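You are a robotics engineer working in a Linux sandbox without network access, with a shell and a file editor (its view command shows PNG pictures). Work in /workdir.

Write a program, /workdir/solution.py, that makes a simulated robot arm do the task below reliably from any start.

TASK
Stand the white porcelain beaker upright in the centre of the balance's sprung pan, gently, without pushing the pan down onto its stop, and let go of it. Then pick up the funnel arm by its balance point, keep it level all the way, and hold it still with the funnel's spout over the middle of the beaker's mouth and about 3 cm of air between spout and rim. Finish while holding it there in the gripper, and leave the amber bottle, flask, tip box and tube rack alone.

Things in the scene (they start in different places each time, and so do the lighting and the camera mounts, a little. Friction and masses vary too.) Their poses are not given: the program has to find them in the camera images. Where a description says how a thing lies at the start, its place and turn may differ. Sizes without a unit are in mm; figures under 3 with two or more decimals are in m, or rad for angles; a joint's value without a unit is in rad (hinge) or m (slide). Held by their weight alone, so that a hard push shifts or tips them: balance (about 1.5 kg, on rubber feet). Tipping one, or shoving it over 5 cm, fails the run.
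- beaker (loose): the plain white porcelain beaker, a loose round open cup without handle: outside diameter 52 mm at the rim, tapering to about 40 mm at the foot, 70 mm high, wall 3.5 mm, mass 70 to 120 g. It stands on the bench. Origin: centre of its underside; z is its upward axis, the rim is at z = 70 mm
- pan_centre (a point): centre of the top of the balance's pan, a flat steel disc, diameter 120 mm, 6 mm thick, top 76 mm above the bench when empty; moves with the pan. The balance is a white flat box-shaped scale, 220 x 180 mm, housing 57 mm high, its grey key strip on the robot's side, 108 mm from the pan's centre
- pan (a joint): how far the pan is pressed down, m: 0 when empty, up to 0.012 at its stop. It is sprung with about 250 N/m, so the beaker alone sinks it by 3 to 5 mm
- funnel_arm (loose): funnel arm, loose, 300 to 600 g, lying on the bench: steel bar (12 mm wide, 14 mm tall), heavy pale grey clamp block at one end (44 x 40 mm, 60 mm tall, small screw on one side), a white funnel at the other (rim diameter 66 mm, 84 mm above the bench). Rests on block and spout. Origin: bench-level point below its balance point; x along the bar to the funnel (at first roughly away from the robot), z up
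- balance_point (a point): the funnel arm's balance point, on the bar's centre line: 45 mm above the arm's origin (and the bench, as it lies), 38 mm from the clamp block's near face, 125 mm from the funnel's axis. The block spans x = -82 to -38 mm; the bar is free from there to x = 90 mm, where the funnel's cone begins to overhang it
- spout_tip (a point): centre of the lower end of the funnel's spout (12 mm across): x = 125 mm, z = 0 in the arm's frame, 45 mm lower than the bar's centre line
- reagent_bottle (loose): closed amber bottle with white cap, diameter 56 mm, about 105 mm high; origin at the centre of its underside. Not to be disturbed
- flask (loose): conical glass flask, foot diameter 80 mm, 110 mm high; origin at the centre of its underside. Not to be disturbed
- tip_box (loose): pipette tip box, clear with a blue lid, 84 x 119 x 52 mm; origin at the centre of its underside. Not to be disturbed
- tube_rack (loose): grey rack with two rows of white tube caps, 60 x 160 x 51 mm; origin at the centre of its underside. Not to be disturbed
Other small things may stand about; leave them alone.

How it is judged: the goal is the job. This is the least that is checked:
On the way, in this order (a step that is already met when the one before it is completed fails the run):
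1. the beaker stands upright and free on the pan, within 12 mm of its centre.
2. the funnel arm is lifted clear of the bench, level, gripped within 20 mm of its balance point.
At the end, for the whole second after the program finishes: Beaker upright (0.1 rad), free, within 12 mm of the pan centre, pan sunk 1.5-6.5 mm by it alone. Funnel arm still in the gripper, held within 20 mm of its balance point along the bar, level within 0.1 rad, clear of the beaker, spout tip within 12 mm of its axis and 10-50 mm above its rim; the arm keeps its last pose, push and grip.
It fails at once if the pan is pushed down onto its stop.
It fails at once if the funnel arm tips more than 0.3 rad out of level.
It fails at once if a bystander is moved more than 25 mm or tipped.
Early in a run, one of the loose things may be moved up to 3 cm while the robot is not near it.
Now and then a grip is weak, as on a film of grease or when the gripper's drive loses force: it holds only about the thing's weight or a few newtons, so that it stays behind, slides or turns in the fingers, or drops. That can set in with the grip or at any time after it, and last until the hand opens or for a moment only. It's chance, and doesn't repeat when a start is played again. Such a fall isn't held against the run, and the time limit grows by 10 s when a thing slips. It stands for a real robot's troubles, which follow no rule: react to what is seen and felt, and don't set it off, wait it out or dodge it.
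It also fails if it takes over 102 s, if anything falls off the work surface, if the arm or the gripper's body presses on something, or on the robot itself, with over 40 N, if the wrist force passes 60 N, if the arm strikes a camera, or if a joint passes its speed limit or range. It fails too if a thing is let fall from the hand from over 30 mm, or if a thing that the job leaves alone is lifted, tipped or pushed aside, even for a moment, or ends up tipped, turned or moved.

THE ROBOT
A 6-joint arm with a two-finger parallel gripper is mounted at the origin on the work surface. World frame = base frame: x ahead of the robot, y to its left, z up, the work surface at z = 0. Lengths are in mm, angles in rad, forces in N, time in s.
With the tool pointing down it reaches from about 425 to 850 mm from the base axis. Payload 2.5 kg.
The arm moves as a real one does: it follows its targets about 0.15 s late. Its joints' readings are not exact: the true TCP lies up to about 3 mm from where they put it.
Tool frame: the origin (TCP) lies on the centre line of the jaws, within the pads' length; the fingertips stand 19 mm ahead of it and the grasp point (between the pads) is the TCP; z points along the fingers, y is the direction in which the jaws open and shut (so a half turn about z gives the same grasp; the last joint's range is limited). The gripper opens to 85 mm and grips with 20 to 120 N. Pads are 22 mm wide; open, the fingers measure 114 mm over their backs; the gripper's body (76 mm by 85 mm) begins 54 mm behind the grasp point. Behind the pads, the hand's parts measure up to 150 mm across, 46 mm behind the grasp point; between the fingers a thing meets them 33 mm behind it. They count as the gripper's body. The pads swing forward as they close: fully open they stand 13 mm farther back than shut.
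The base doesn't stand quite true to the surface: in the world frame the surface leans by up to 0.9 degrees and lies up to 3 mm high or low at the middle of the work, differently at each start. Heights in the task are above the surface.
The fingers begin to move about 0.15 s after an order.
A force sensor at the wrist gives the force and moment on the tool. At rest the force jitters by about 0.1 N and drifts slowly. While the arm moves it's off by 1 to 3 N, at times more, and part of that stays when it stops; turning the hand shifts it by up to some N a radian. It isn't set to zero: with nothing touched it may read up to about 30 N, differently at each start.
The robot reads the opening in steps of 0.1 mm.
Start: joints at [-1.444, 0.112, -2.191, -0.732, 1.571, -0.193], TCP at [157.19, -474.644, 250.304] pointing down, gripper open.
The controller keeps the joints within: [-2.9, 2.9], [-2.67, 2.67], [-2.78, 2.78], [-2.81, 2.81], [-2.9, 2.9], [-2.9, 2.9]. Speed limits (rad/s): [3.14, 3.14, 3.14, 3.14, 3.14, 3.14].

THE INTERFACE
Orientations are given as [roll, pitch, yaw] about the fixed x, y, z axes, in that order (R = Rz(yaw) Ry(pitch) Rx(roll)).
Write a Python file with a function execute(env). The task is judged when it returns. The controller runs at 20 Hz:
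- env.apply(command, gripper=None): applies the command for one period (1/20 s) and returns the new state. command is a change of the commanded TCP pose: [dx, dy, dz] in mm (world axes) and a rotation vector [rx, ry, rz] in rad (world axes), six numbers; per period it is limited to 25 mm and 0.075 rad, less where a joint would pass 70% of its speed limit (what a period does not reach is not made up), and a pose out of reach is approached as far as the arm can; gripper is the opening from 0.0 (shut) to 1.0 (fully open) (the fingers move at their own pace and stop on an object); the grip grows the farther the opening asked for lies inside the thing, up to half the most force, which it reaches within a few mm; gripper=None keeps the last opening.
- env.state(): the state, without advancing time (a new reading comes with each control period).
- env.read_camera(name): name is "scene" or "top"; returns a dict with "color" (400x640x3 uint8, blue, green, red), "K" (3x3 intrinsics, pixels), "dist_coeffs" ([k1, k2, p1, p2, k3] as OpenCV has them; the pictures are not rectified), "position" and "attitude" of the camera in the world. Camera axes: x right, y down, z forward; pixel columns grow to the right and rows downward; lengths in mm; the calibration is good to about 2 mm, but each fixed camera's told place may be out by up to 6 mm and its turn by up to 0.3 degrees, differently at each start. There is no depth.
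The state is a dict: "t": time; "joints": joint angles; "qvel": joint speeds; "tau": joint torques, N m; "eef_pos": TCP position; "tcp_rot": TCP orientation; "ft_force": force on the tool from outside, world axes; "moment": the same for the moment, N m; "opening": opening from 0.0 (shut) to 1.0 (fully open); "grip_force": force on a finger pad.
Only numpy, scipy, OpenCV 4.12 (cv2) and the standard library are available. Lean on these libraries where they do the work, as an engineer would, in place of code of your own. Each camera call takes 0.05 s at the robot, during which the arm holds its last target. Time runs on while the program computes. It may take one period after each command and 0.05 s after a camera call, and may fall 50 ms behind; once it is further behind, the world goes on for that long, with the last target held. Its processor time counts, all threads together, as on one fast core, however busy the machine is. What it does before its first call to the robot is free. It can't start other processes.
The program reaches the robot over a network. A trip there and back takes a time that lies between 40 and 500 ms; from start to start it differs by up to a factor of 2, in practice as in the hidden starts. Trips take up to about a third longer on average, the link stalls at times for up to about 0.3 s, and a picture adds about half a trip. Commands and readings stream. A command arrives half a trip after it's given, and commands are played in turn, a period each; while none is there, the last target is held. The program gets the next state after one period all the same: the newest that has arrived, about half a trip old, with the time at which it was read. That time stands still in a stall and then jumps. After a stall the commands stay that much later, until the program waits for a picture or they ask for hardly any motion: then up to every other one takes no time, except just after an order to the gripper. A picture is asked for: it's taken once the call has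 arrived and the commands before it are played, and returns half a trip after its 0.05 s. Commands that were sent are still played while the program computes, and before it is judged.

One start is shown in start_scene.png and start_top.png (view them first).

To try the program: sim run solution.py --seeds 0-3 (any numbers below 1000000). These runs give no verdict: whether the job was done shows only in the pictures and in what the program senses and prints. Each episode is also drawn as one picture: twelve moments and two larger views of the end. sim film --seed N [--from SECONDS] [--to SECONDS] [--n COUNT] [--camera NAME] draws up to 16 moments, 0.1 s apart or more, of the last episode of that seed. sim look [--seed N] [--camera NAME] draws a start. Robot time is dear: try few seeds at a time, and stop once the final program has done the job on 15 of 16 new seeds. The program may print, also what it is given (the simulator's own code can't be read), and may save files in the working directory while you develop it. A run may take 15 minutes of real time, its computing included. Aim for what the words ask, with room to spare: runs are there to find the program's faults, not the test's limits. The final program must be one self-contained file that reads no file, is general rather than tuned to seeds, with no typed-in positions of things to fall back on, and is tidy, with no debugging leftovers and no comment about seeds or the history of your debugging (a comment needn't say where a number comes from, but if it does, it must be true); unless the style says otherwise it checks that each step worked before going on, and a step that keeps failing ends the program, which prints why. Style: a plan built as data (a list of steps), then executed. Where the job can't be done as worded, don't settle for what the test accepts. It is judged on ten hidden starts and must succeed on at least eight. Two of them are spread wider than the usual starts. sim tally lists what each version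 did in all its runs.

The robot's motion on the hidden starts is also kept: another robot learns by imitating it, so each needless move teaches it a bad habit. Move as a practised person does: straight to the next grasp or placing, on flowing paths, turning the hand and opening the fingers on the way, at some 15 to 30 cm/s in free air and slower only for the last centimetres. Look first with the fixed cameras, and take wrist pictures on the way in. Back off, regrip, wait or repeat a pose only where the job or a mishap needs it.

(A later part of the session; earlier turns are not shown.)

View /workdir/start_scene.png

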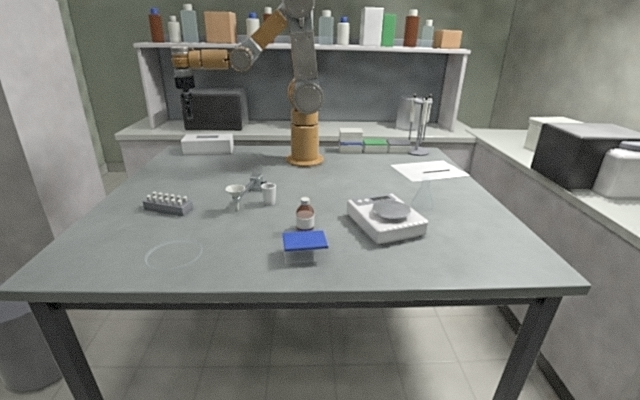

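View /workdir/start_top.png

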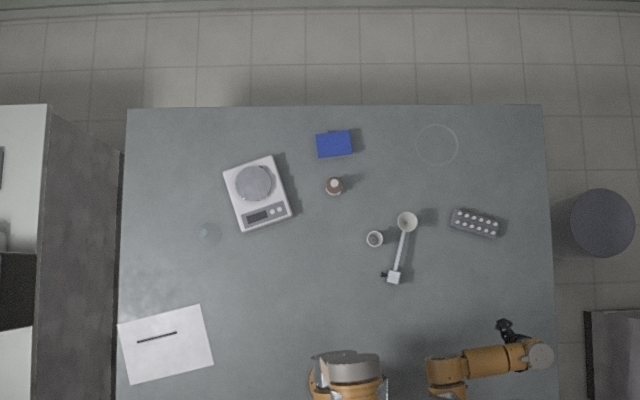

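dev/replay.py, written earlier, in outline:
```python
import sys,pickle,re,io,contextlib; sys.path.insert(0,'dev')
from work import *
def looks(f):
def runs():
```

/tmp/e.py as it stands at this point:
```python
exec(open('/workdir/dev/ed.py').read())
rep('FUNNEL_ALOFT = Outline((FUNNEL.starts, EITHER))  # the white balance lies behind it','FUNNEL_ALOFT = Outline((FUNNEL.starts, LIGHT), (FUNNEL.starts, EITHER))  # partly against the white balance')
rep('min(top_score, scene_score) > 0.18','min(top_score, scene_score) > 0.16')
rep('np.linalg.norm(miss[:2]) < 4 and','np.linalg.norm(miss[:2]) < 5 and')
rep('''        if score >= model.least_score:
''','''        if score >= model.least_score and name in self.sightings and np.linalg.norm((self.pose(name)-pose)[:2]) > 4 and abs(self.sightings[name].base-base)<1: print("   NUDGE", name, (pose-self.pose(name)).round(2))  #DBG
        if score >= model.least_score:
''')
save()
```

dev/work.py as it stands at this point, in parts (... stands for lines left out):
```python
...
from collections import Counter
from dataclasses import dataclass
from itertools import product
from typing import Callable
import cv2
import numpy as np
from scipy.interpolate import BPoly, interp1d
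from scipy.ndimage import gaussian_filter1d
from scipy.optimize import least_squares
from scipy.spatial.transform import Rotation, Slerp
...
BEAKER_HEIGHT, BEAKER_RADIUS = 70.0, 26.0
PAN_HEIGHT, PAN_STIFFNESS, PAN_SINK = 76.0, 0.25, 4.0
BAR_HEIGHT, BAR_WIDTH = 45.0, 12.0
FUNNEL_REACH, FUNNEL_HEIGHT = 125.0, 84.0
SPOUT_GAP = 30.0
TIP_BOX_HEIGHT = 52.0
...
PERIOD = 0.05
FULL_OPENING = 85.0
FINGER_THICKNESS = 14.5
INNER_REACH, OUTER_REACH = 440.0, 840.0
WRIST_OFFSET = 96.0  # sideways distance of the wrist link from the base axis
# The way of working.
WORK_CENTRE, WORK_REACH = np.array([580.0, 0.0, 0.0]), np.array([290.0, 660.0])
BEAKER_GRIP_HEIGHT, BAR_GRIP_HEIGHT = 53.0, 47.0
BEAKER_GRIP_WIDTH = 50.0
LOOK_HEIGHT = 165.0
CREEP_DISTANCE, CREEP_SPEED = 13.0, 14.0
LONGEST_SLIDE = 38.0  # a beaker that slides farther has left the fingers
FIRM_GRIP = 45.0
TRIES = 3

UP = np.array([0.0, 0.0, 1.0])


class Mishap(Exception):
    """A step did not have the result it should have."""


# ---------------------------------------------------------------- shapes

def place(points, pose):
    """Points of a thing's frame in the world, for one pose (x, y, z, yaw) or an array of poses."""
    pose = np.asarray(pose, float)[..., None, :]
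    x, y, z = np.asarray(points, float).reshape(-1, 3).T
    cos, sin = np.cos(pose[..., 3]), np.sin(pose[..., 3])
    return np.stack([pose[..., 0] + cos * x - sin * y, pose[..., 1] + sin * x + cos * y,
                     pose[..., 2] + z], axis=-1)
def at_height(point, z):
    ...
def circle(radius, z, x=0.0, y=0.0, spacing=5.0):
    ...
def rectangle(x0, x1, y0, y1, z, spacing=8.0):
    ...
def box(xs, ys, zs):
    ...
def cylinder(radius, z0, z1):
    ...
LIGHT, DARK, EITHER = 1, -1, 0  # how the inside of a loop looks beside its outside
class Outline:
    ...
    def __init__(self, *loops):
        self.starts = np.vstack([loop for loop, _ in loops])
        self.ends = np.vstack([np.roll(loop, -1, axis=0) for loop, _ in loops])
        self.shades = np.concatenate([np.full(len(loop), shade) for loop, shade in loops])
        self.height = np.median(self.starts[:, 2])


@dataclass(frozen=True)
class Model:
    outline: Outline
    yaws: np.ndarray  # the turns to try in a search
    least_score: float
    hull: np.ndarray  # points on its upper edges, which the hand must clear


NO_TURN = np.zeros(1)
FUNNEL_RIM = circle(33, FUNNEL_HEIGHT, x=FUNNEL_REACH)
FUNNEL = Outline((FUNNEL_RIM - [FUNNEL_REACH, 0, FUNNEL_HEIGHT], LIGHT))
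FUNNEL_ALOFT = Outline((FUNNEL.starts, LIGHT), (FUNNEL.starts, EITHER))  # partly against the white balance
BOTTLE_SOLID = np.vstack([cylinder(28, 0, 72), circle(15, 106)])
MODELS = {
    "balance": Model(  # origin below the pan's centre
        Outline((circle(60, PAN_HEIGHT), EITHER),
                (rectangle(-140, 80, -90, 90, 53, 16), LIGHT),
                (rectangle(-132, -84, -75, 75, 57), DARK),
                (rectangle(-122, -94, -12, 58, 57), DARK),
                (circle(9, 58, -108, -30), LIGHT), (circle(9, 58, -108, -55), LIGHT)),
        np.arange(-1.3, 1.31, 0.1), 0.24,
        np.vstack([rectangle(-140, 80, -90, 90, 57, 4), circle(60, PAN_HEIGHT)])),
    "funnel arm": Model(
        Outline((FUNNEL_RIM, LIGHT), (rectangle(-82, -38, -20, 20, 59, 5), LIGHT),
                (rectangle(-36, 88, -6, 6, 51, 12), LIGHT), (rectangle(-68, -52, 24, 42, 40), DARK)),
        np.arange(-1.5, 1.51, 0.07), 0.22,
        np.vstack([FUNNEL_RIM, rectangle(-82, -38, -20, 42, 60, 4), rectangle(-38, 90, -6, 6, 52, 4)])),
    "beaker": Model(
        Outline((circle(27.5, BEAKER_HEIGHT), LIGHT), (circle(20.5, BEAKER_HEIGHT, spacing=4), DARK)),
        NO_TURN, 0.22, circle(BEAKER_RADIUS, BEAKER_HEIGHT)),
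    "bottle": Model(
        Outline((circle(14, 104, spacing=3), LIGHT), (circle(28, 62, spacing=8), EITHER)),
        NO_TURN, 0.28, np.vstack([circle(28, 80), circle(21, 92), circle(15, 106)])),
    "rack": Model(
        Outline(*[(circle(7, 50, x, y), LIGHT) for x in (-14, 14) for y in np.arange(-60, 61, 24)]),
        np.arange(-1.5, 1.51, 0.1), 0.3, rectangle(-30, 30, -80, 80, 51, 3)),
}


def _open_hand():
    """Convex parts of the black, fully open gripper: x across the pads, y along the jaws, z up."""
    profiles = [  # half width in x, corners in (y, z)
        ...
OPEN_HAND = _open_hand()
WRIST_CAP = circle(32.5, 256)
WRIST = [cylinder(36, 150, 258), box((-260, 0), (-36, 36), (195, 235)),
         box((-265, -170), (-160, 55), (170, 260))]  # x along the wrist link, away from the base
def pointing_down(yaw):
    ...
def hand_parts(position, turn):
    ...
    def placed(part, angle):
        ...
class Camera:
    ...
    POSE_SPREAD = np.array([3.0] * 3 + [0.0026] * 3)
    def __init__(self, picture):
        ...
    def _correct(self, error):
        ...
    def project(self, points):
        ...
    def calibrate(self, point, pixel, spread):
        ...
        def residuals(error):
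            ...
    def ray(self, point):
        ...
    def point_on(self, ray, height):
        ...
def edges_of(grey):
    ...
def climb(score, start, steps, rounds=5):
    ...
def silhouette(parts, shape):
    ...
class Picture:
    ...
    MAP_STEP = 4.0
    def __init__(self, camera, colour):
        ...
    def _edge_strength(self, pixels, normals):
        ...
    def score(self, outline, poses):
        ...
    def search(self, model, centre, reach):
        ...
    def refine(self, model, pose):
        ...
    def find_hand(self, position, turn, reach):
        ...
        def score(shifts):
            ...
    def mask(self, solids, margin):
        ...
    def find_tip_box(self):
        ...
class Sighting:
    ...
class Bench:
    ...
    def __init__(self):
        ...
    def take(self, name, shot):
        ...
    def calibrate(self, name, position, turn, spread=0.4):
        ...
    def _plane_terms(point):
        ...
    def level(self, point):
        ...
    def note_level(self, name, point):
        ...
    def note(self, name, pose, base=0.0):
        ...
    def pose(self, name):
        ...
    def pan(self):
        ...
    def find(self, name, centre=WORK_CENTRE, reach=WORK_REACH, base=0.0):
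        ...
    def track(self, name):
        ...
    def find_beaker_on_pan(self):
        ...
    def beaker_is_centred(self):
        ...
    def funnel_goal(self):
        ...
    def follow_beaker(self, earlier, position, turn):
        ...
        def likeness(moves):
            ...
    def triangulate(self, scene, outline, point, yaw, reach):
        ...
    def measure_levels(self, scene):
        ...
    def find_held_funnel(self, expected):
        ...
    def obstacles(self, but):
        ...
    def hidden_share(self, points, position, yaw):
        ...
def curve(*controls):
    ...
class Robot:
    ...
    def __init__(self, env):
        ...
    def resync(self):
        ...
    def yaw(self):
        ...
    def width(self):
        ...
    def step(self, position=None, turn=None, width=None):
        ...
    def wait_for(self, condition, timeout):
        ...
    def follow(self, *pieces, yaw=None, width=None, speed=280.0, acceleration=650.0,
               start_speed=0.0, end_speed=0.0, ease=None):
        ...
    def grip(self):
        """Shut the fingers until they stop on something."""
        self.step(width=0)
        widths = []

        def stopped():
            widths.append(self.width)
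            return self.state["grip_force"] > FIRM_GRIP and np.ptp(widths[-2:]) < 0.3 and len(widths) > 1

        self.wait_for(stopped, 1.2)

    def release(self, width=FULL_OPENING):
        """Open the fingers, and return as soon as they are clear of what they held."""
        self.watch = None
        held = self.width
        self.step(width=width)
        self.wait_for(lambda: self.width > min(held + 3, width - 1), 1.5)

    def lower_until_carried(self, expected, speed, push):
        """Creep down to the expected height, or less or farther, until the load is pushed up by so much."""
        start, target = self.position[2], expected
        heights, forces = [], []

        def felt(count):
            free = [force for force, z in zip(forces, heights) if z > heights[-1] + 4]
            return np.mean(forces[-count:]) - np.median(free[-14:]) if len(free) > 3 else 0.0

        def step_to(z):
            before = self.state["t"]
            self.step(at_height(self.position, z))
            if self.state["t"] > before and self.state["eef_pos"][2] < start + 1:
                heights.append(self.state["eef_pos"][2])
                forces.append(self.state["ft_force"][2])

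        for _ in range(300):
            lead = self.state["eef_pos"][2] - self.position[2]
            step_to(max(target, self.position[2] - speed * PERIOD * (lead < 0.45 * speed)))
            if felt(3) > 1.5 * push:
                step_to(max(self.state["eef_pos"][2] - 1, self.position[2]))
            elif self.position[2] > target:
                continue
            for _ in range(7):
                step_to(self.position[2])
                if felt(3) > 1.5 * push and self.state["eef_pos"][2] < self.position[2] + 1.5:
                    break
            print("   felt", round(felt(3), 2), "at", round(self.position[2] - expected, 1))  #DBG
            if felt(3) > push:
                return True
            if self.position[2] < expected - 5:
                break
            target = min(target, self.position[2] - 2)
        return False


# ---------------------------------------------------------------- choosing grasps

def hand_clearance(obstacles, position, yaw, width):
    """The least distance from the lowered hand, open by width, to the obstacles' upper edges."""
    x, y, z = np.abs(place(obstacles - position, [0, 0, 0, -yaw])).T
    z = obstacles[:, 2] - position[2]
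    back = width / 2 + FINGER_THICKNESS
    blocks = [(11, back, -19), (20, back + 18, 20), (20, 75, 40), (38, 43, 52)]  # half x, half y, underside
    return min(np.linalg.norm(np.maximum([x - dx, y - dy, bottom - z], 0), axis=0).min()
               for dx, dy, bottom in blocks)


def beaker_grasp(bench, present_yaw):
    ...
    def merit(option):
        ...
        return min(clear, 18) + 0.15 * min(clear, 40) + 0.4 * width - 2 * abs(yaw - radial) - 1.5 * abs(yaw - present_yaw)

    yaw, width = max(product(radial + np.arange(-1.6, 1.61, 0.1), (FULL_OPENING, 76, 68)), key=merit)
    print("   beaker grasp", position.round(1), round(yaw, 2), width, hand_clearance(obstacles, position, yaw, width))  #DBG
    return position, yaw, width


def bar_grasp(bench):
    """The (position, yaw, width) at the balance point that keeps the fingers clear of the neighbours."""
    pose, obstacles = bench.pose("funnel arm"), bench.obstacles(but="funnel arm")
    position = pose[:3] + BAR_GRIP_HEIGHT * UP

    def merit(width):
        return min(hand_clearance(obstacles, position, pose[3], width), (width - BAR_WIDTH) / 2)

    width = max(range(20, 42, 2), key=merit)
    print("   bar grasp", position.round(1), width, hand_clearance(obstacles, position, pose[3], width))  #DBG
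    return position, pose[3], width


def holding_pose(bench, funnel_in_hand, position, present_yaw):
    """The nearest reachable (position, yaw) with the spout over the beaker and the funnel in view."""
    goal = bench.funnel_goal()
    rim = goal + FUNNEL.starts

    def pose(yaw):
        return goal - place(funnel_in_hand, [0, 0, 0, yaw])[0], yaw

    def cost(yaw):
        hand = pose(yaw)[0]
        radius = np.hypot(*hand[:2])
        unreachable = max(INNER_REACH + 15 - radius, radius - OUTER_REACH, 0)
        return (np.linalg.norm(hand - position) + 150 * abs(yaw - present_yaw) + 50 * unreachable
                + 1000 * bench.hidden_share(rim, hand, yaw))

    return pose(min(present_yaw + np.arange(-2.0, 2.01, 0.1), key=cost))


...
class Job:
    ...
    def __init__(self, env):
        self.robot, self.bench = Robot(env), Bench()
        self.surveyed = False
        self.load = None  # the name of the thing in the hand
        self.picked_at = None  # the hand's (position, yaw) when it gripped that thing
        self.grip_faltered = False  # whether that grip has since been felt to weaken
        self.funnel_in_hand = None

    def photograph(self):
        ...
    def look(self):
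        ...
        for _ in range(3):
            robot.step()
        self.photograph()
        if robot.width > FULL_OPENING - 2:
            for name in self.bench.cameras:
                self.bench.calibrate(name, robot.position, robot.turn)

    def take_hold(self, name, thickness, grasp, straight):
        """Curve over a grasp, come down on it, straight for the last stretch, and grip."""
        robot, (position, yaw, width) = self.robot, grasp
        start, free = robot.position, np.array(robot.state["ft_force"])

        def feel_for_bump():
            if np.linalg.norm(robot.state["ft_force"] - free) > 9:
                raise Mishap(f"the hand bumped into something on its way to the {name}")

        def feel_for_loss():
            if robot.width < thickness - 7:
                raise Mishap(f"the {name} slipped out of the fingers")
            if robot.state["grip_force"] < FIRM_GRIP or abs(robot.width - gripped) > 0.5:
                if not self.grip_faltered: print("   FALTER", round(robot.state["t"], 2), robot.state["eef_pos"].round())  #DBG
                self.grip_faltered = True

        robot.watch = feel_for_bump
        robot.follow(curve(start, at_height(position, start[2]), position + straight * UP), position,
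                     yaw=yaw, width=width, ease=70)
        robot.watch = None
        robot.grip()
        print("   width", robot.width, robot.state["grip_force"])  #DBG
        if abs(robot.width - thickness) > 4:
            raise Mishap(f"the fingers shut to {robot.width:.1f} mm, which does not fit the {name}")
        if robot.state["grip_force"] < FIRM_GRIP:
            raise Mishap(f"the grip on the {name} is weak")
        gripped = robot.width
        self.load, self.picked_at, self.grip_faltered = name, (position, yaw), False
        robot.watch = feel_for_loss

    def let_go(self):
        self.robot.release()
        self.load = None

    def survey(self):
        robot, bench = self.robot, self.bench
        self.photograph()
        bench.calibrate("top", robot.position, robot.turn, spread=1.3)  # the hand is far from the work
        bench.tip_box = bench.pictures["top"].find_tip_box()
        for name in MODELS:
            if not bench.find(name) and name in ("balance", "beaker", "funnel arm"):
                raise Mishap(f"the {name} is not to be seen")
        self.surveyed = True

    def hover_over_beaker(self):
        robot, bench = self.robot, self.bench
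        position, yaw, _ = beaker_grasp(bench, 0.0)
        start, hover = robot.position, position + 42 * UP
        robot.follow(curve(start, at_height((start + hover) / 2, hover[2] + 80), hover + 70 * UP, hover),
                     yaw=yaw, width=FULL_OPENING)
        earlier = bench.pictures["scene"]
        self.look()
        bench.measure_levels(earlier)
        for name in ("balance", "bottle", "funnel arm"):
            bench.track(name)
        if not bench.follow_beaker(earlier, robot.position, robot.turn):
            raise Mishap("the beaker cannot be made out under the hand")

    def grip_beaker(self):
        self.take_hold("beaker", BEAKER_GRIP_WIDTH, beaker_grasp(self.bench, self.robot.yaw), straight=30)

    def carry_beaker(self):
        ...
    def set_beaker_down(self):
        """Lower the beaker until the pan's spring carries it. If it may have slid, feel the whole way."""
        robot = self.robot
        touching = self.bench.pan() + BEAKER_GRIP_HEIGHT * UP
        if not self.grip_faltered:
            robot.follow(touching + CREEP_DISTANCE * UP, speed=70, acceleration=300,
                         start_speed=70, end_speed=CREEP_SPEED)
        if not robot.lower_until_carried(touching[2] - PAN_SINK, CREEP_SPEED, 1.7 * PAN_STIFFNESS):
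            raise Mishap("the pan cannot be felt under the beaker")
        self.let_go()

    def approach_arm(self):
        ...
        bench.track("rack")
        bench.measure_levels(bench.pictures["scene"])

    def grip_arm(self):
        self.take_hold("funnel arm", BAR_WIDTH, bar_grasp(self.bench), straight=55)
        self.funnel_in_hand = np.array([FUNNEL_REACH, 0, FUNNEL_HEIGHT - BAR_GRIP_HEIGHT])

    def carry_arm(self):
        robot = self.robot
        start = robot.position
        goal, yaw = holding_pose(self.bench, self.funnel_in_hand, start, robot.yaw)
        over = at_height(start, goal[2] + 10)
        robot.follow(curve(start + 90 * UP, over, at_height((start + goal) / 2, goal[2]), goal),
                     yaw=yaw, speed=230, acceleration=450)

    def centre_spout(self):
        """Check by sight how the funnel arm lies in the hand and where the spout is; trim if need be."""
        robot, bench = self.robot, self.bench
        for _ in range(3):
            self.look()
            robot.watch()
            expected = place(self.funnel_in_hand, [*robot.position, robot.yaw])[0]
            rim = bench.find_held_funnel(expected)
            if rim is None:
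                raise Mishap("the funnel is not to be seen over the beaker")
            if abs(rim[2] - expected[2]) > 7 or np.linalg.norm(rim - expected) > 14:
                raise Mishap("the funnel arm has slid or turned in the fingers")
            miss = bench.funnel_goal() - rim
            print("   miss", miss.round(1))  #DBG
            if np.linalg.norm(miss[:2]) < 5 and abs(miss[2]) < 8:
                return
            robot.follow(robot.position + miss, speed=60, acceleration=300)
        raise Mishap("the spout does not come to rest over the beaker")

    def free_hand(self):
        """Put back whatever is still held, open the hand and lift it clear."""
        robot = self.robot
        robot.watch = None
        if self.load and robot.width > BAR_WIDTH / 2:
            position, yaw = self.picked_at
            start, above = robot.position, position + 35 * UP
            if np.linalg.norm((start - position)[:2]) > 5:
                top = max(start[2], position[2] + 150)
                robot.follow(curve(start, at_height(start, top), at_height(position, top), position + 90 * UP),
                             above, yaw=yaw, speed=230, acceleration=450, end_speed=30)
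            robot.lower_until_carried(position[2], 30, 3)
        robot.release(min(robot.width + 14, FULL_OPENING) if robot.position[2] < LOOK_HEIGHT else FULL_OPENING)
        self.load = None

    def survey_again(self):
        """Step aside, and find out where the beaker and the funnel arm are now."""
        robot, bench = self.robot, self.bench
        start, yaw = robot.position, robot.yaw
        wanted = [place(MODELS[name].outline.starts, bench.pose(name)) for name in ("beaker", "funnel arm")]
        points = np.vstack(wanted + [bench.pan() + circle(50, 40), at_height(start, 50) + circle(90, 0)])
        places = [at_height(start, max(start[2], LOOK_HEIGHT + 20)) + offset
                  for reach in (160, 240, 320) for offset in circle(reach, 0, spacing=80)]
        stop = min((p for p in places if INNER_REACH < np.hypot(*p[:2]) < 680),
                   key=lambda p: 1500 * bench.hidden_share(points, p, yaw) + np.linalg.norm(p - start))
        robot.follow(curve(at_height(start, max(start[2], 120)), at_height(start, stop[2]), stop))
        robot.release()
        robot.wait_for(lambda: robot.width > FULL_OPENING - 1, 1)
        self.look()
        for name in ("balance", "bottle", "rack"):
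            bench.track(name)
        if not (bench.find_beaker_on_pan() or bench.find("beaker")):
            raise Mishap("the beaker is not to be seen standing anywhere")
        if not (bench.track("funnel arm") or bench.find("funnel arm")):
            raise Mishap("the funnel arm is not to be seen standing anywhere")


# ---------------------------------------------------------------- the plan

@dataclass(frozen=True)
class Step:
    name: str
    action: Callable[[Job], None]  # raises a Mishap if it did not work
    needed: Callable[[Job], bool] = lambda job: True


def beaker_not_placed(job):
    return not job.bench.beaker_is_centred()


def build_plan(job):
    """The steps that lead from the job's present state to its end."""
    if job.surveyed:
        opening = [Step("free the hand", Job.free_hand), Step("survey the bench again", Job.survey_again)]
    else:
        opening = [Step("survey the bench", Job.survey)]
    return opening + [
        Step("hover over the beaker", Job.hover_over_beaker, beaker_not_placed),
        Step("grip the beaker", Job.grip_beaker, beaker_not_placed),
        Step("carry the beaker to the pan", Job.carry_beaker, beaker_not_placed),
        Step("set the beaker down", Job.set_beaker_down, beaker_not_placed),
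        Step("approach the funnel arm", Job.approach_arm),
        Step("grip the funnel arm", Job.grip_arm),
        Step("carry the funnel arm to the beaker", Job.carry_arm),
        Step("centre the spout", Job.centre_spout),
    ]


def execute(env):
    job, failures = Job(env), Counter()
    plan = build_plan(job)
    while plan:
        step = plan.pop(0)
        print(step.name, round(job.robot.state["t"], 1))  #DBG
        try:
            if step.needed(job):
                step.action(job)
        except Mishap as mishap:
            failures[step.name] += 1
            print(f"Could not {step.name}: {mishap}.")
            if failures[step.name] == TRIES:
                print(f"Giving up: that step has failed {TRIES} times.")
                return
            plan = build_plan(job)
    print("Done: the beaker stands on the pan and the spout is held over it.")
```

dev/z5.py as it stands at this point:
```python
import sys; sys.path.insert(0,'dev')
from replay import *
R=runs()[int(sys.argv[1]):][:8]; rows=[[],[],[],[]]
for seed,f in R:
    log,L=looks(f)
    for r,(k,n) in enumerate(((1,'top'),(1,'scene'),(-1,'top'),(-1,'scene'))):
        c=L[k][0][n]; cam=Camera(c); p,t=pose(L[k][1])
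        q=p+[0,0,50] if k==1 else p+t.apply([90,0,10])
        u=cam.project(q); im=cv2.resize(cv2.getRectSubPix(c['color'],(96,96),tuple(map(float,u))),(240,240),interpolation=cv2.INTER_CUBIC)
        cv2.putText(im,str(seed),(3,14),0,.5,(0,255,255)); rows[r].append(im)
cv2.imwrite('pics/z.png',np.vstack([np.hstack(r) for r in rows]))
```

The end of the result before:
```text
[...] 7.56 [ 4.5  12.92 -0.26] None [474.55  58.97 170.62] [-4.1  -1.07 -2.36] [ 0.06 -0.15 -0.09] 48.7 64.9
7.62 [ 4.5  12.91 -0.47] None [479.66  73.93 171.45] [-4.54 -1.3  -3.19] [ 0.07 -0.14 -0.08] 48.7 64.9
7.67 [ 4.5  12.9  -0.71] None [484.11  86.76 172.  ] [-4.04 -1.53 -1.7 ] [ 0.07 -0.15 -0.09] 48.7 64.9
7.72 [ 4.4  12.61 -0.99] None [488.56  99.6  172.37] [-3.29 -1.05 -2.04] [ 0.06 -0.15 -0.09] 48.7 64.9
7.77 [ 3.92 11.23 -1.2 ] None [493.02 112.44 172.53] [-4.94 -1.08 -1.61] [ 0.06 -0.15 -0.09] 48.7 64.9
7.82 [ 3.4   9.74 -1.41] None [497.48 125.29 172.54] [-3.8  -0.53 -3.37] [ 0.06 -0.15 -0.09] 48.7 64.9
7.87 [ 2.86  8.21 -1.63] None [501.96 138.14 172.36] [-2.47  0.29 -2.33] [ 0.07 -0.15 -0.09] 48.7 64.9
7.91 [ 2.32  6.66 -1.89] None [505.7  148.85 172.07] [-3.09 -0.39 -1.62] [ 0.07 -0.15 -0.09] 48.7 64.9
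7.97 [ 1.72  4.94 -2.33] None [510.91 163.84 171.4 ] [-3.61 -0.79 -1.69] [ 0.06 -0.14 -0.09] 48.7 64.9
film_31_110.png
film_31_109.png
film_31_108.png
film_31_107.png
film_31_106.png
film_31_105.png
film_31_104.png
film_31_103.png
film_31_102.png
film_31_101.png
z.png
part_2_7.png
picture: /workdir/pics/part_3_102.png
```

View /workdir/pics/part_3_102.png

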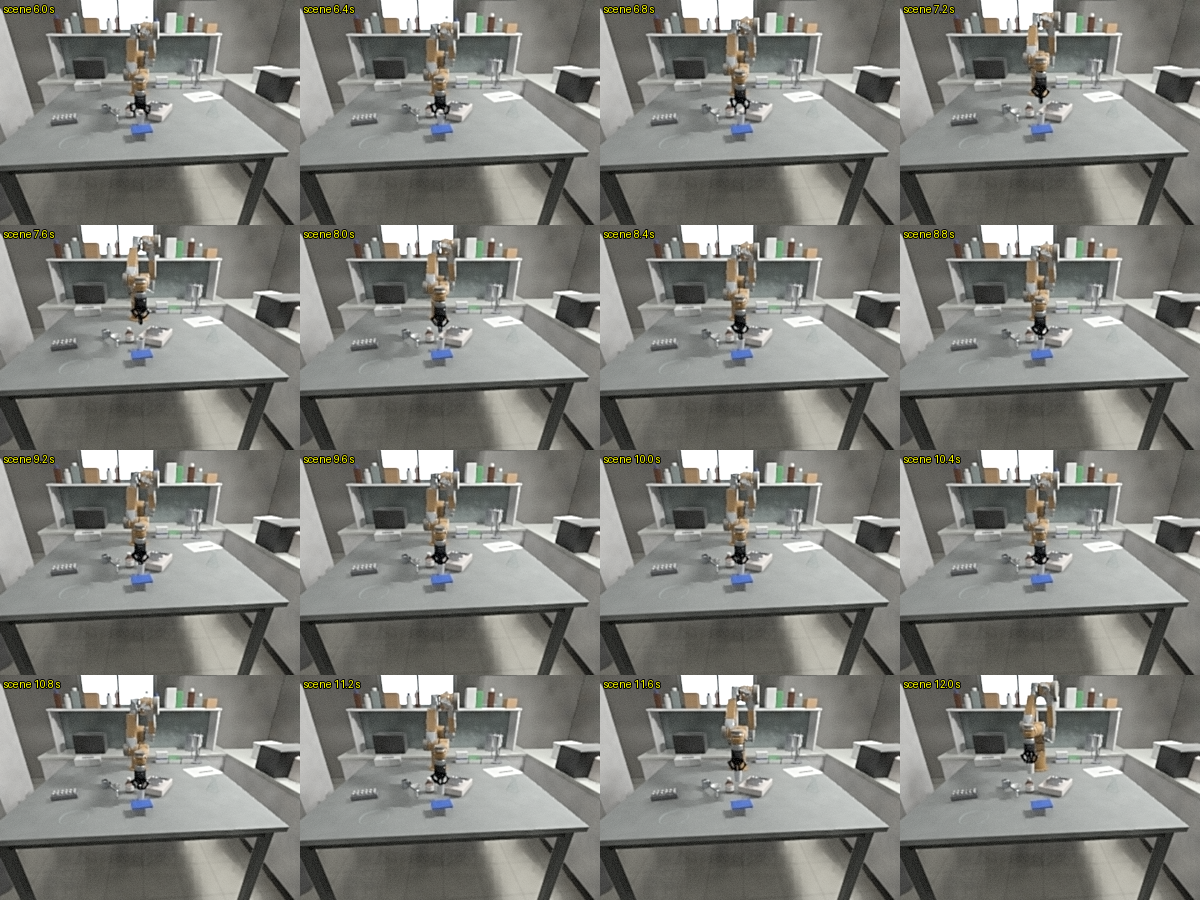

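```bash
cd /workdir; cat > /tmp/e.py <<'E'
exec(open('/workdir/dev/ed.py').read())
rep('''    """A step did not have the result it should have."""
''','''    """A step did not have the result it should have."""


class WeakGrip(Mishap):
    """The grip gave way while the thing was still just over its place."""
''')
rep('def lower_until_carried(self, expected, speed, push):','def lower_until_carried(self, expected, leeway, speed, push):')
rep('''"""Creep down to the expected height, or less or farther, until the load is pushed up by so much."""''','''"""Creep down until the load is pushed up by so much, at most leeway below the expected height."""''')
rep('''            if self.position[2] < expected - 5:
                break
            target = min(target, self.position[2] - 2)
''','''            if self.position[2] <= expected - leeway:
                break
            target = max(min(target, self.position[2] - 2), expected - leeway)
''')
rep('touching[2] - PAN_SINK, CREEP_SPEED,','touching[2] - PAN_SINK, 6, CREEP_SPEED,')
between('def bar_grasp','def holding_pose','''def bar_grasp(bench):
    """The grasp nearest the balance point that keeps the fingers clear of the neighbours."""
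    pose, obstacles = bench.pose("funnel arm"), bench.obstacles(but="funnel arm")

    def grasp(along, width):
        return Grasp("funnel arm", BAR_WIDTH, place([along, 0, BAR_GRIP_HEIGHT], pose)[0], pose[3], width)

    def merit(option):
        along, width = option
        room = min(grasp(along, width).clearance(obstacles), (width - BAR_WIDTH) / 2)
        return min(room, 5) + 0.1 * room - 0.12 * abs(along)

    g = grasp(*max(product((0, -4, 4, -8, 8), range(18, 42, 2)), key=merit)); print("   bar grasp", g, round(g.clearance(obstacles), 1))  #DBG
    return grasp(*max(product((0, -4, 4, -8, 8), range(18, 42, 2)), key=merit))


''')
between('def hand_clearance','def bar_grasp','''@dataclass(frozen=True)
class Grasp:
    thing: str
    thickness: float  # of the thing, between the fingers
    position: np.ndarray
    yaw: float
    width: float  # of the fingers, on the way down

    def clearance(self, obstacles):
        """The least distance from the lowered hand to the obstacles' upper edges."""
        x, y, z = place(obstacles - self.position, [0, 0, 0, -self.yaw]).T
        back = self.width / 2 + FINGER_THICKNESS
        blocks = [(11, back, -19), (20, back + 18, 20), (20, 75, 40), (38, 43, 52)]  # half x, half y, underside
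        return min(np.linalg.norm(np.maximum([abs(x) - dx, abs(y) - dy, underside - z], 0), axis=0).min()
                   for dx, dy, underside in blocks)


def beaker_grasp(bench, preferred_yaw):
    """The grasp that keeps the fingers clear of the beaker's neighbours and in the top camera's view."""
    position = bench.pose("beaker")[:3] + BEAKER_GRIP_HEIGHT * UP
    obstacles = bench.obstacles(but="beaker")
    obstacles = obstacles[np.argsort(np.linalg.norm(obstacles - position, axis=1))[:250]]
    radial = np.arctan2(position[1], position[0])

    def merit(grasp):
        room = grasp.clearance(obstacles)
        return (min(room, 18) + 0.1 * min(room, 30) + 0.4 * grasp.width
                - 2 * abs(grasp.yaw - radial) - 3 * abs(grasp.yaw - preferred_yaw))

    yaws = preferred_yaw + np.arange(-1.6, 1.61, 0.1)
    g = max((Grasp("beaker", BEAKER_GRIP_WIDTH, position, yaw, width) for yaw in yaws for width in (FULL_OPENING, 76, 68)), key=merit); print("   beaker grasp", g, round(g.clearance(obstacles), 1))  #DBG
    return max((Grasp("beaker", BEAKER_GRIP_WIDTH, position, yaw, width)
                for yaw in yaws for width in (FULL_OPENING, 76, 68)), key=merit)


''')
between('        self.load = None  # the name','        self.funnel_in_hand = None','''        self.grasp = None  # the last one taken
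        self.holding = False
        self.grip_faltered = False  # whether the grip has been felt to weaken or shift
''')
between('    def take_hold','    def survey(self','''    def take_hold(self, grasp, straight):
        """Curve over a grasp, come down on it, straight for the last stretch, and grip."""
        robot, self.grasp = self.robot, grasp
        start, free = robot.position, np.array(robot.state["ft_force"])

        def feel_for_bump():
            if np.linalg.norm(robot.state["ft_force"] - free) > 9:
                robot.watch = None
                robot.step(robot.position + 20 * UP)
                raise Mishap(f"the hand bumped into something on its way to the {grasp.thing}")

        robot.watch = feel_for_bump
        robot.follow(curve(start, at_height(grasp.position, start[2]), grasp.position + straight * UP),
                     grasp.position, yaw=grasp.yaw, width=grasp.width, ease=70)
        self.close_hand()

    def close_hand(self):
        """Grip, check that the fingers hold the thing, and from then on watch the grip."""
        robot, grasp = self.robot, self.grasp
        robot.grip()
        gripped = robot.width
        if abs(gripped - grasp.thickness) > 4:
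            raise Mishap(f"the fingers shut to {gripped:.1f} mm, which does not fit the {grasp.thing}")

        def feel_grip():
            self.feel_for_loss()
            weak = robot.state["grip_force"] < FIRM_GRIP
            if (weak or abs(robot.width - gripped) > 0.5) and not self.grip_faltered: print("   FALTER", round(robot.state["t"], 2), robot.state["eef_pos"].round())  #DBG
            self.grip_faltered |= weak or abs(robot.width - gripped) > 0.5
            away = robot.position - grasp.position
            if weak and away[2] < 45 and np.hypot(*away[:2]) < 2:
                raise WeakGrip(f"the grip on the {grasp.thing} is weak")

        self.holding, self.grip_faltered, robot.watch = True, False, feel_grip

    def feel_for_loss(self):
        if self.robot.width < self.grasp.thickness - 5:
            self.holding = False
            raise Mishap(f"the {self.grasp.thing} slipped out of the fingers")

    def let_go(self, width=FULL_OPENING):
        self.robot.release(width)
        self.holding = False

    def put_back(self):
        """Set the held thing down where it was picked up, and let go of it."""
        robot, grasp = self.robot, self.grasp
        robot.watch = self.feel_for_loss
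        start, goal = robot.position, grasp.position
        if np.linalg.norm((start - goal)[:2]) > 2:
            top = max(start[2], LOOK_HEIGHT + 30)
            robot.follow(curve(start, at_height(start, top), at_height(goal, top), at_height(goal, LOOK_HEIGHT)),
                         goal + LONGEST_SLIDE * UP, yaw=grasp.yaw, speed=230, acceleration=450, end_speed=30)
        on_pan = self.bench.sightings[grasp.thing].base > 0
        robot.lower_until_carried(goal[2], 0, *((CREEP_SPEED, PAN_TOUCH) if on_pan else (35, 3)))
        self.let_go(grasp.width)

    def regrip(self):
        self.put_back()
        self.robot.follow(self.grasp.position, speed=70)
        self.robot.wait_for(lambda: self.robot.width > self.grasp.thickness + 8, 0.3)
        self.close_hand()

''')
rep('1.7 * PAN_STIFFNESS','PAN_TOUCH')
rep('FIRM_GRIP = 45.0','FIRM_GRIP, PAN_TOUCH = 45.0, 0.43')
rep('''        position, yaw, _ = beaker_grasp(bench, 0.0)
        start, hover = robot.position, position + 42 * UP''','''        grasp = beaker_grasp(bench, 0.0)
        start, hover = robot.position, grasp.position + 44 * UP''')
rep('yaw=yaw, width=FULL_OPENING)','yaw=grasp.yaw, width=FULL_OPENING)')
rep('self.take_hold("beaker", BEAKER_GRIP_WIDTH, beaker_grasp','self.take_hold(beaker_grasp')
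between('        self.take_hold("funnel arm"','    def carry_arm','''        self.take_hold(bar_grasp(self.bench), straight=55)
        arm = self.bench.pose("funnel arm")
        rim = place([FUNNEL_REACH, 0, FUNNEL_HEIGHT], arm)
        self.funnel_in_hand = place(rim - self.grasp.position, [0, 0, 0, -arm[3]])[0]

''')
rep('abs(rim[2] - expected[2]) > 7','abs(rim[2] - expected[2]) > 8')
between('    def free_hand','    def survey_again','''    def free_hand(self):
        """Put back what is still held, or loosen the fingers from whatever they have caught."""
        robot = self.robot
        robot.watch = None
        if self.holding:
            self.put_back()
        elif robot.state["grip_force"] > 5 and robot.width > 3:
            robot.release(min(robot.width + 14, FULL_OPENING))

''')
rep('''        robot.follow(curve(at_height(start, max(start[2], 120)), at_height(start, stop[2]), stop))
        robot.release()
''','''        clear = at_height(start, max(start[2], LOOK_HEIGHT - 10))
        robot.follow(clear, end_speed=150)
        robot.follow(curve(clear, at_height(start, stop[2]), stop), width=FULL_OPENING,
                     start_speed=150 if clear[2] > start[2] + 15 else 0)
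''')
rep('max(start[2], LOOK_HEIGHT + 20)) + offset','max(start[2], LOOK_HEIGHT + 30)) + offset')
rep('''            plan = build_plan(job)
''','''            if isinstance(mishap, WeakGrip):
                plan = [Step("take a fresh grip", Job.regrip), step] + plan
            else:
                plan = build_plan(job)
''')
rep('''        """Shut the fingers until they stop on something."""
''','''        """Shut the fingers until they stop on something."""
        self.watch = None
''')
save()
E
python3 /tmp/e.py; cat > dev/z6.py <<'E'
import sys; sys.path.insert(0,'dev')
from replay import *
log,L=looks(sys.argv[1]); k=int(sys.argv[2])
cv2.imwrite('pics/z.png',cv2.resize(np.hstack([L[k][0][n]['color'][80:330,130:530] for n in('top','scene')]),None,fx=2.3,fy=2.3,interpolation=cv2.INTER_CUBIC))
E
python3 dev/z6.py data/r632088580.pkl -1; sed -n '/^class Job/,$p' dev/work.py
```

View /workdir/pics/z.png

```text
class Job:
    """The steps of the job, and what they share."""

    def __init__(self, env):
        self.robot, self.bench = Robot(env), Bench()
        self.surveyed = False
        self.grasp = None  # the last one taken
        self.holding = False
        self.grip_faltered = False  # whether the grip has been felt to weaken or shift
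        self.funnel_in_hand = None

    def photograph(self):
        for name in ("scene", "top"):
            self.bench.take(name, self.robot.env.read_camera(name))
        self.robot.state = self.robot.env.state()
        self.robot.resync()

    def look(self):
        """Come to rest and take both pictures. If they show the open hand, it corrects the cameras."""
        robot = self.robot
        for _ in range(3):
            robot.step()
        self.photograph()
        if robot.width > FULL_OPENING - 2:
            for name in self.bench.cameras:
                self.bench.calibrate(name, robot.position, robot.turn)

    def take_hold(self, grasp, straight):
        """Curve over a grasp, come down on it, straight for the last stretch, and grip."""
        robot, self.grasp = self.robot, grasp
        start, free = robot.position, np.array(robot.state["ft_force"])

        def feel_for_bump():
            if np.linalg.norm(robot.state["ft_force"] - free) > 9:
                robot.watch = None
                robot.step(robot.position + 20 * UP)
                raise Mishap(f"the hand bumped into something on its way to the {grasp.thing}")

        robot.watch = feel_for_bump
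        robot.follow(curve(start, at_height(grasp.position, start[2]), grasp.position + straight * UP),
                     grasp.position, yaw=grasp.yaw, width=grasp.width, ease=70)
        self.close_hand()

    def close_hand(self):
        """Grip, check that the fingers hold the thing, and from then on watch the grip."""
        robot, grasp = self.robot, self.grasp
        robot.grip()
        gripped = robot.width
        if abs(gripped - grasp.thickness) > 4:
            raise Mishap(f"the fingers shut to {gripped:.1f} mm, which does not fit the {grasp.thing}")

        def feel_grip():
            self.feel_for_loss()
            weak = robot.state["grip_force"] < FIRM_GRIP
            if (weak or abs(robot.width - gripped) > 0.5) and not self.grip_faltered: print("   FALTER", round(robot.state["t"], 2), robot.state["eef_pos"].round())  #DBG
            self.grip_faltered |= weak or abs(robot.width - gripped) > 0.5
            away = robot.position - grasp.position
            if weak and away[2] < 45 and np.hypot(*away[:2]) < 2:
                raise WeakGrip(f"the grip on the {grasp.thing} is weak")

        self.holding, self.grip_faltered, robot.watch = True, False, feel_grip

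    def feel_for_loss(self):
        if self.robot.width < self.grasp.thickness - 5:
            self.holding = False
            raise Mishap(f"the {self.grasp.thing} slipped out of the fingers")

    def let_go(self, width=FULL_OPENING):
        self.robot.release(width)
        self.holding = False

    def put_back(self):
        """Set the held thing down where it was picked up, and let go of it."""
        robot, grasp = self.robot, self.grasp
        robot.watch = self.feel_for_loss
        start, goal = robot.position, grasp.position
        if np.linalg.norm((start - goal)[:2]) > 2:
            top = max(start[2], LOOK_HEIGHT + 30)
            robot.follow(curve(start, at_height(start, top), at_height(goal, top), at_height(goal, LOOK_HEIGHT)),
                         goal + LONGEST_SLIDE * UP, yaw=grasp.yaw, speed=230, acceleration=450, end_speed=30)
        on_pan = self.bench.sightings[grasp.thing].base > 0
        robot.lower_until_carried(goal[2], 0, *((CREEP_SPEED, PAN_TOUCH) if on_pan else (35, 3)))
        self.let_go(grasp.width)

    def regrip(self):
        self.put_back()
        self.robot.follow(self.grasp.position, speed=70)
        self.robot.wait_for(lambda: self.robot.width > self.grasp.thickness + 8, 0.3)
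        self.close_hand()

    def survey(self):
        robot, bench = self.robot, self.bench
        self.photograph()
        bench.calibrate("top", robot.position, robot.turn, spread=1.3)  # the hand is far from the work
        bench.tip_box = bench.pictures["top"].find_tip_box()
        for name in MODELS:
            if not bench.find(name) and name in ("balance", "beaker", "funnel arm"):
                raise Mishap(f"the {name} is not to be seen")
        self.surveyed = True

    def hover_over_beaker(self):
        robot, bench = self.robot, self.bench
        grasp = beaker_grasp(bench, 0.0)
        start, hover = robot.position, grasp.position + 44 * UP
        robot.follow(curve(start, at_height((start + hover) / 2, hover[2] + 80), hover + 70 * UP, hover),
                     yaw=grasp.yaw, width=FULL_OPENING)
        earlier = bench.pictures["scene"]
        self.look()
        bench.measure_levels(earlier)
        for name in ("balance", "bottle", "funnel arm"):
            bench.track(name)
        if not bench.follow_beaker(earlier, robot.position, robot.turn):
            raise Mishap("the beaker cannot be made out under the hand")

    def grip_beaker(self):
        self.take_hold(beaker_grasp(self.bench, self.robot.yaw), straight=30)

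    def carry_beaker(self):
        robot = self.robot
        start, goal = robot.position, self.bench.pan() + (BEAKER_GRIP_HEIGHT + LONGEST_SLIDE) * UP
        top = goal[2] + min(22, np.linalg.norm(goal - start) / 8)
        clear = at_height(start, max(start[2], goal[2] - 26))
        robot.follow(curve(clear, at_height(start, top), at_height(goal, top), goal), end_speed=70)

    def set_beaker_down(self):
        """Lower the beaker until the pan's spring carries it. If it may have slid, feel the whole way."""
        robot = self.robot
        touching = self.bench.pan() + BEAKER_GRIP_HEIGHT * UP
        if not self.grip_faltered:
            robot.follow(touching + CREEP_DISTANCE * UP, speed=70, acceleration=300,
                         start_speed=70, end_speed=CREEP_SPEED)
        if not robot.lower_until_carried(touching[2] - PAN_SINK, 6, CREEP_SPEED, PAN_TOUCH):
            raise Mishap("the pan cannot be felt under the beaker")
        self.let_go()

    def approach_arm(self):
        """Go most of the way to the funnel arm, stopping where the hand hides neither it nor the pan."""
        robot, bench = self.robot, self.bench
        arm, pan = bench.pose("funnel arm"), bench.pan()
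        points = np.vstack([place(MODELS["funnel arm"].outline.starts, arm), pan + circle(34, BEAKER_HEIGHT)])
        way = curve(at_height(robot.position, LOOK_HEIGHT), at_height(arm, LOOK_HEIGHT))[:15:-3]
        stop = min(way, key=lambda position: bench.hidden_share(points, position, arm[3]))
        clear = at_height(robot.position, pan[2] + BEAKER_HEIGHT + 8)
        robot.follow(curve(clear, clear + 45 * UP, stop), yaw=arm[3])
        self.look()
        if not bench.track("balance"):
            raise Mishap("the balance is no longer to be seen")
        if not bench.find_beaker_on_pan():
            raise Mishap("the beaker does not stand on the pan")
        print("   off centre", (bench.pose("beaker")[:2] - bench.pan()[:2]).round(1))  #DBG
        if not bench.beaker_is_centred():
            raise Mishap("the beaker stands off the pan's centre")
        if not bench.track("funnel arm"):
            raise Mishap("the funnel arm is no longer to be seen")
        bench.track("rack")
        bench.measure_levels(bench.pictures["scene"])

    def grip_arm(self):
        self.take_hold(bar_grasp(self.bench), straight=55)
        arm = self.bench.pose("funnel arm")
        rim = place([FUNNEL_REACH, 0, FUNNEL_HEIGHT], arm)
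        self.funnel_in_hand = place(rim - self.grasp.position, [0, 0, 0, -arm[3]])[0]

    def carry_arm(self):
        robot = self.robot
        start = robot.position
        goal, yaw = holding_pose(self.bench, self.funnel_in_hand, start, robot.yaw)
        over = at_height(start, goal[2] + 10)
        robot.follow(curve(start + 90 * UP, over, at_height((start + goal) / 2, goal[2]), goal),
                     yaw=yaw, speed=230, acceleration=450)

    def centre_spout(self):
        """Check by sight how the funnel arm lies in the hand and where the spout is; trim if need be."""
        robot, bench = self.robot, self.bench
        for _ in range(3):
            self.look()
            robot.watch()
            expected = place(self.funnel_in_hand, [*robot.position, robot.yaw])[0]
            rim = bench.find_held_funnel(expected)
            if rim is None:
                raise Mishap("the funnel is not to be seen over the beaker")
            if abs(rim[2] - expected[2]) > 8 or np.linalg.norm(rim - expected) > 14:
                raise Mishap("the funnel arm has slid or turned in the fingers")
            miss = bench.funnel_goal() - rim
            print("   miss", miss.round(1))  #DBG
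            if np.linalg.norm(miss[:2]) < 5 and abs(miss[2]) < 8:
                return
            robot.follow(robot.position + miss, speed=60, acceleration=300)
        raise Mishap("the spout does not come to rest over the beaker")

    def free_hand(self):
        """Put back what is still held, or loosen the fingers from whatever they have caught."""
        robot = self.robot
        robot.watch = None
        if self.holding:
            self.put_back()
        elif robot.state["grip_force"] > 5 and robot.width > 3:
            robot.release(min(robot.width + 14, FULL_OPENING))

    def survey_again(self):
        """Step aside, and find out where the beaker and the funnel arm are now."""
        robot, bench = self.robot, self.bench
        start, yaw = robot.position, robot.yaw
        wanted = [place(MODELS[name].outline.starts, bench.pose(name)) for name in ("beaker", "funnel arm")]
        points = np.vstack(wanted + [bench.pan() + circle(50, 40), at_height(start, 50) + circle(90, 0)])
        places = [at_height(start, max(start[2], LOOK_HEIGHT + 30)) + offset
                  for reach in (160, 240, 320) for offset in circle(reach, 0, spacing=80)]
        stop = min((p for p in places if INNER_REACH < np.hypot(*p[:2]) < 680),
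                   key=lambda p: 1500 * bench.hidden_share(points, p, yaw) + np.linalg.norm(p - start))
        clear = at_height(start, max(start[2], LOOK_HEIGHT - 10))
        robot.follow(clear, end_speed=150)
        robot.follow(curve(clear, at_height(start, stop[2]), stop), width=FULL_OPENING,
                     start_speed=150 if clear[2] > start[2] + 15 else 0)
        robot.wait_for(lambda: robot.width > FULL_OPENING - 1, 1)
        self.look()
        for name in ("balance", "bottle", "rack"):
            bench.track(name)
        if not (bench.find_beaker_on_pan() or bench.find("beaker")):
            raise Mishap("the beaker is not to be seen standing anywhere")
        if not (bench.track("funnel arm") or bench.find("funnel arm")):
            raise Mishap("the funnel arm is not to be seen standing anywhere")


# ---------------------------------------------------------------- the plan

@dataclass(frozen=True)
class Step:
    name: str
    action: Callable[[Job], None]  # raises a Mishap if it did not work
    needed: Callable[[Job], bool] = lambda job: True


def beaker_not_placed(job):
    return not job.bench.beaker_is_centred()


def build_plan(job):
    """The steps that lead from the job's present state to its end."""
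    if job.surveyed:
        opening = [Step("free the hand", Job.free_hand), Step("survey the bench again", Job.survey_again)]
    else:
        opening = [Step("survey the bench", Job.survey)]
    return opening + [
        Step("hover over the beaker", Job.hover_over_beaker, beaker_not_placed),
        Step("grip the beaker", Job.grip_beaker, beaker_not_placed),
        Step("carry the beaker to the pan", Job.carry_beaker, beaker_not_placed),
        Step("set the beaker down", Job.set_beaker_down, beaker_not_placed),
        Step("approach the funnel arm", Job.approach_arm),
        Step("grip the funnel arm", Job.grip_arm),
        Step("carry the funnel arm to the beaker", Job.carry_arm),
        Step("centre the spout", Job.centre_spout),
    ]


def execute(env):
    job, failures = Job(env), Counter()
    plan = build_plan(job)
    while plan:
        step = plan.pop(0)
        print(step.name, round(job.robot.state["t"], 1))  #DBG
        try:
            if step.needed(job):
                step.action(job)
        except Mishap as mishap:
            failures[step.name] += 1
            print(f"Could not {step.name}: {mishap}.")
            if failures[step.name] == TRIES:
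                print(f"Giving up: that step has failed {TRIES} times.")
                return
            if isinstance(mishap, WeakGrip):
                plan = [Step("take a fresh grip", Job.regrip), step] + plan
            else:
                plan = build_plan(job)
    print("Done: the beaker stands on the pan and the spout is held over it.")
```

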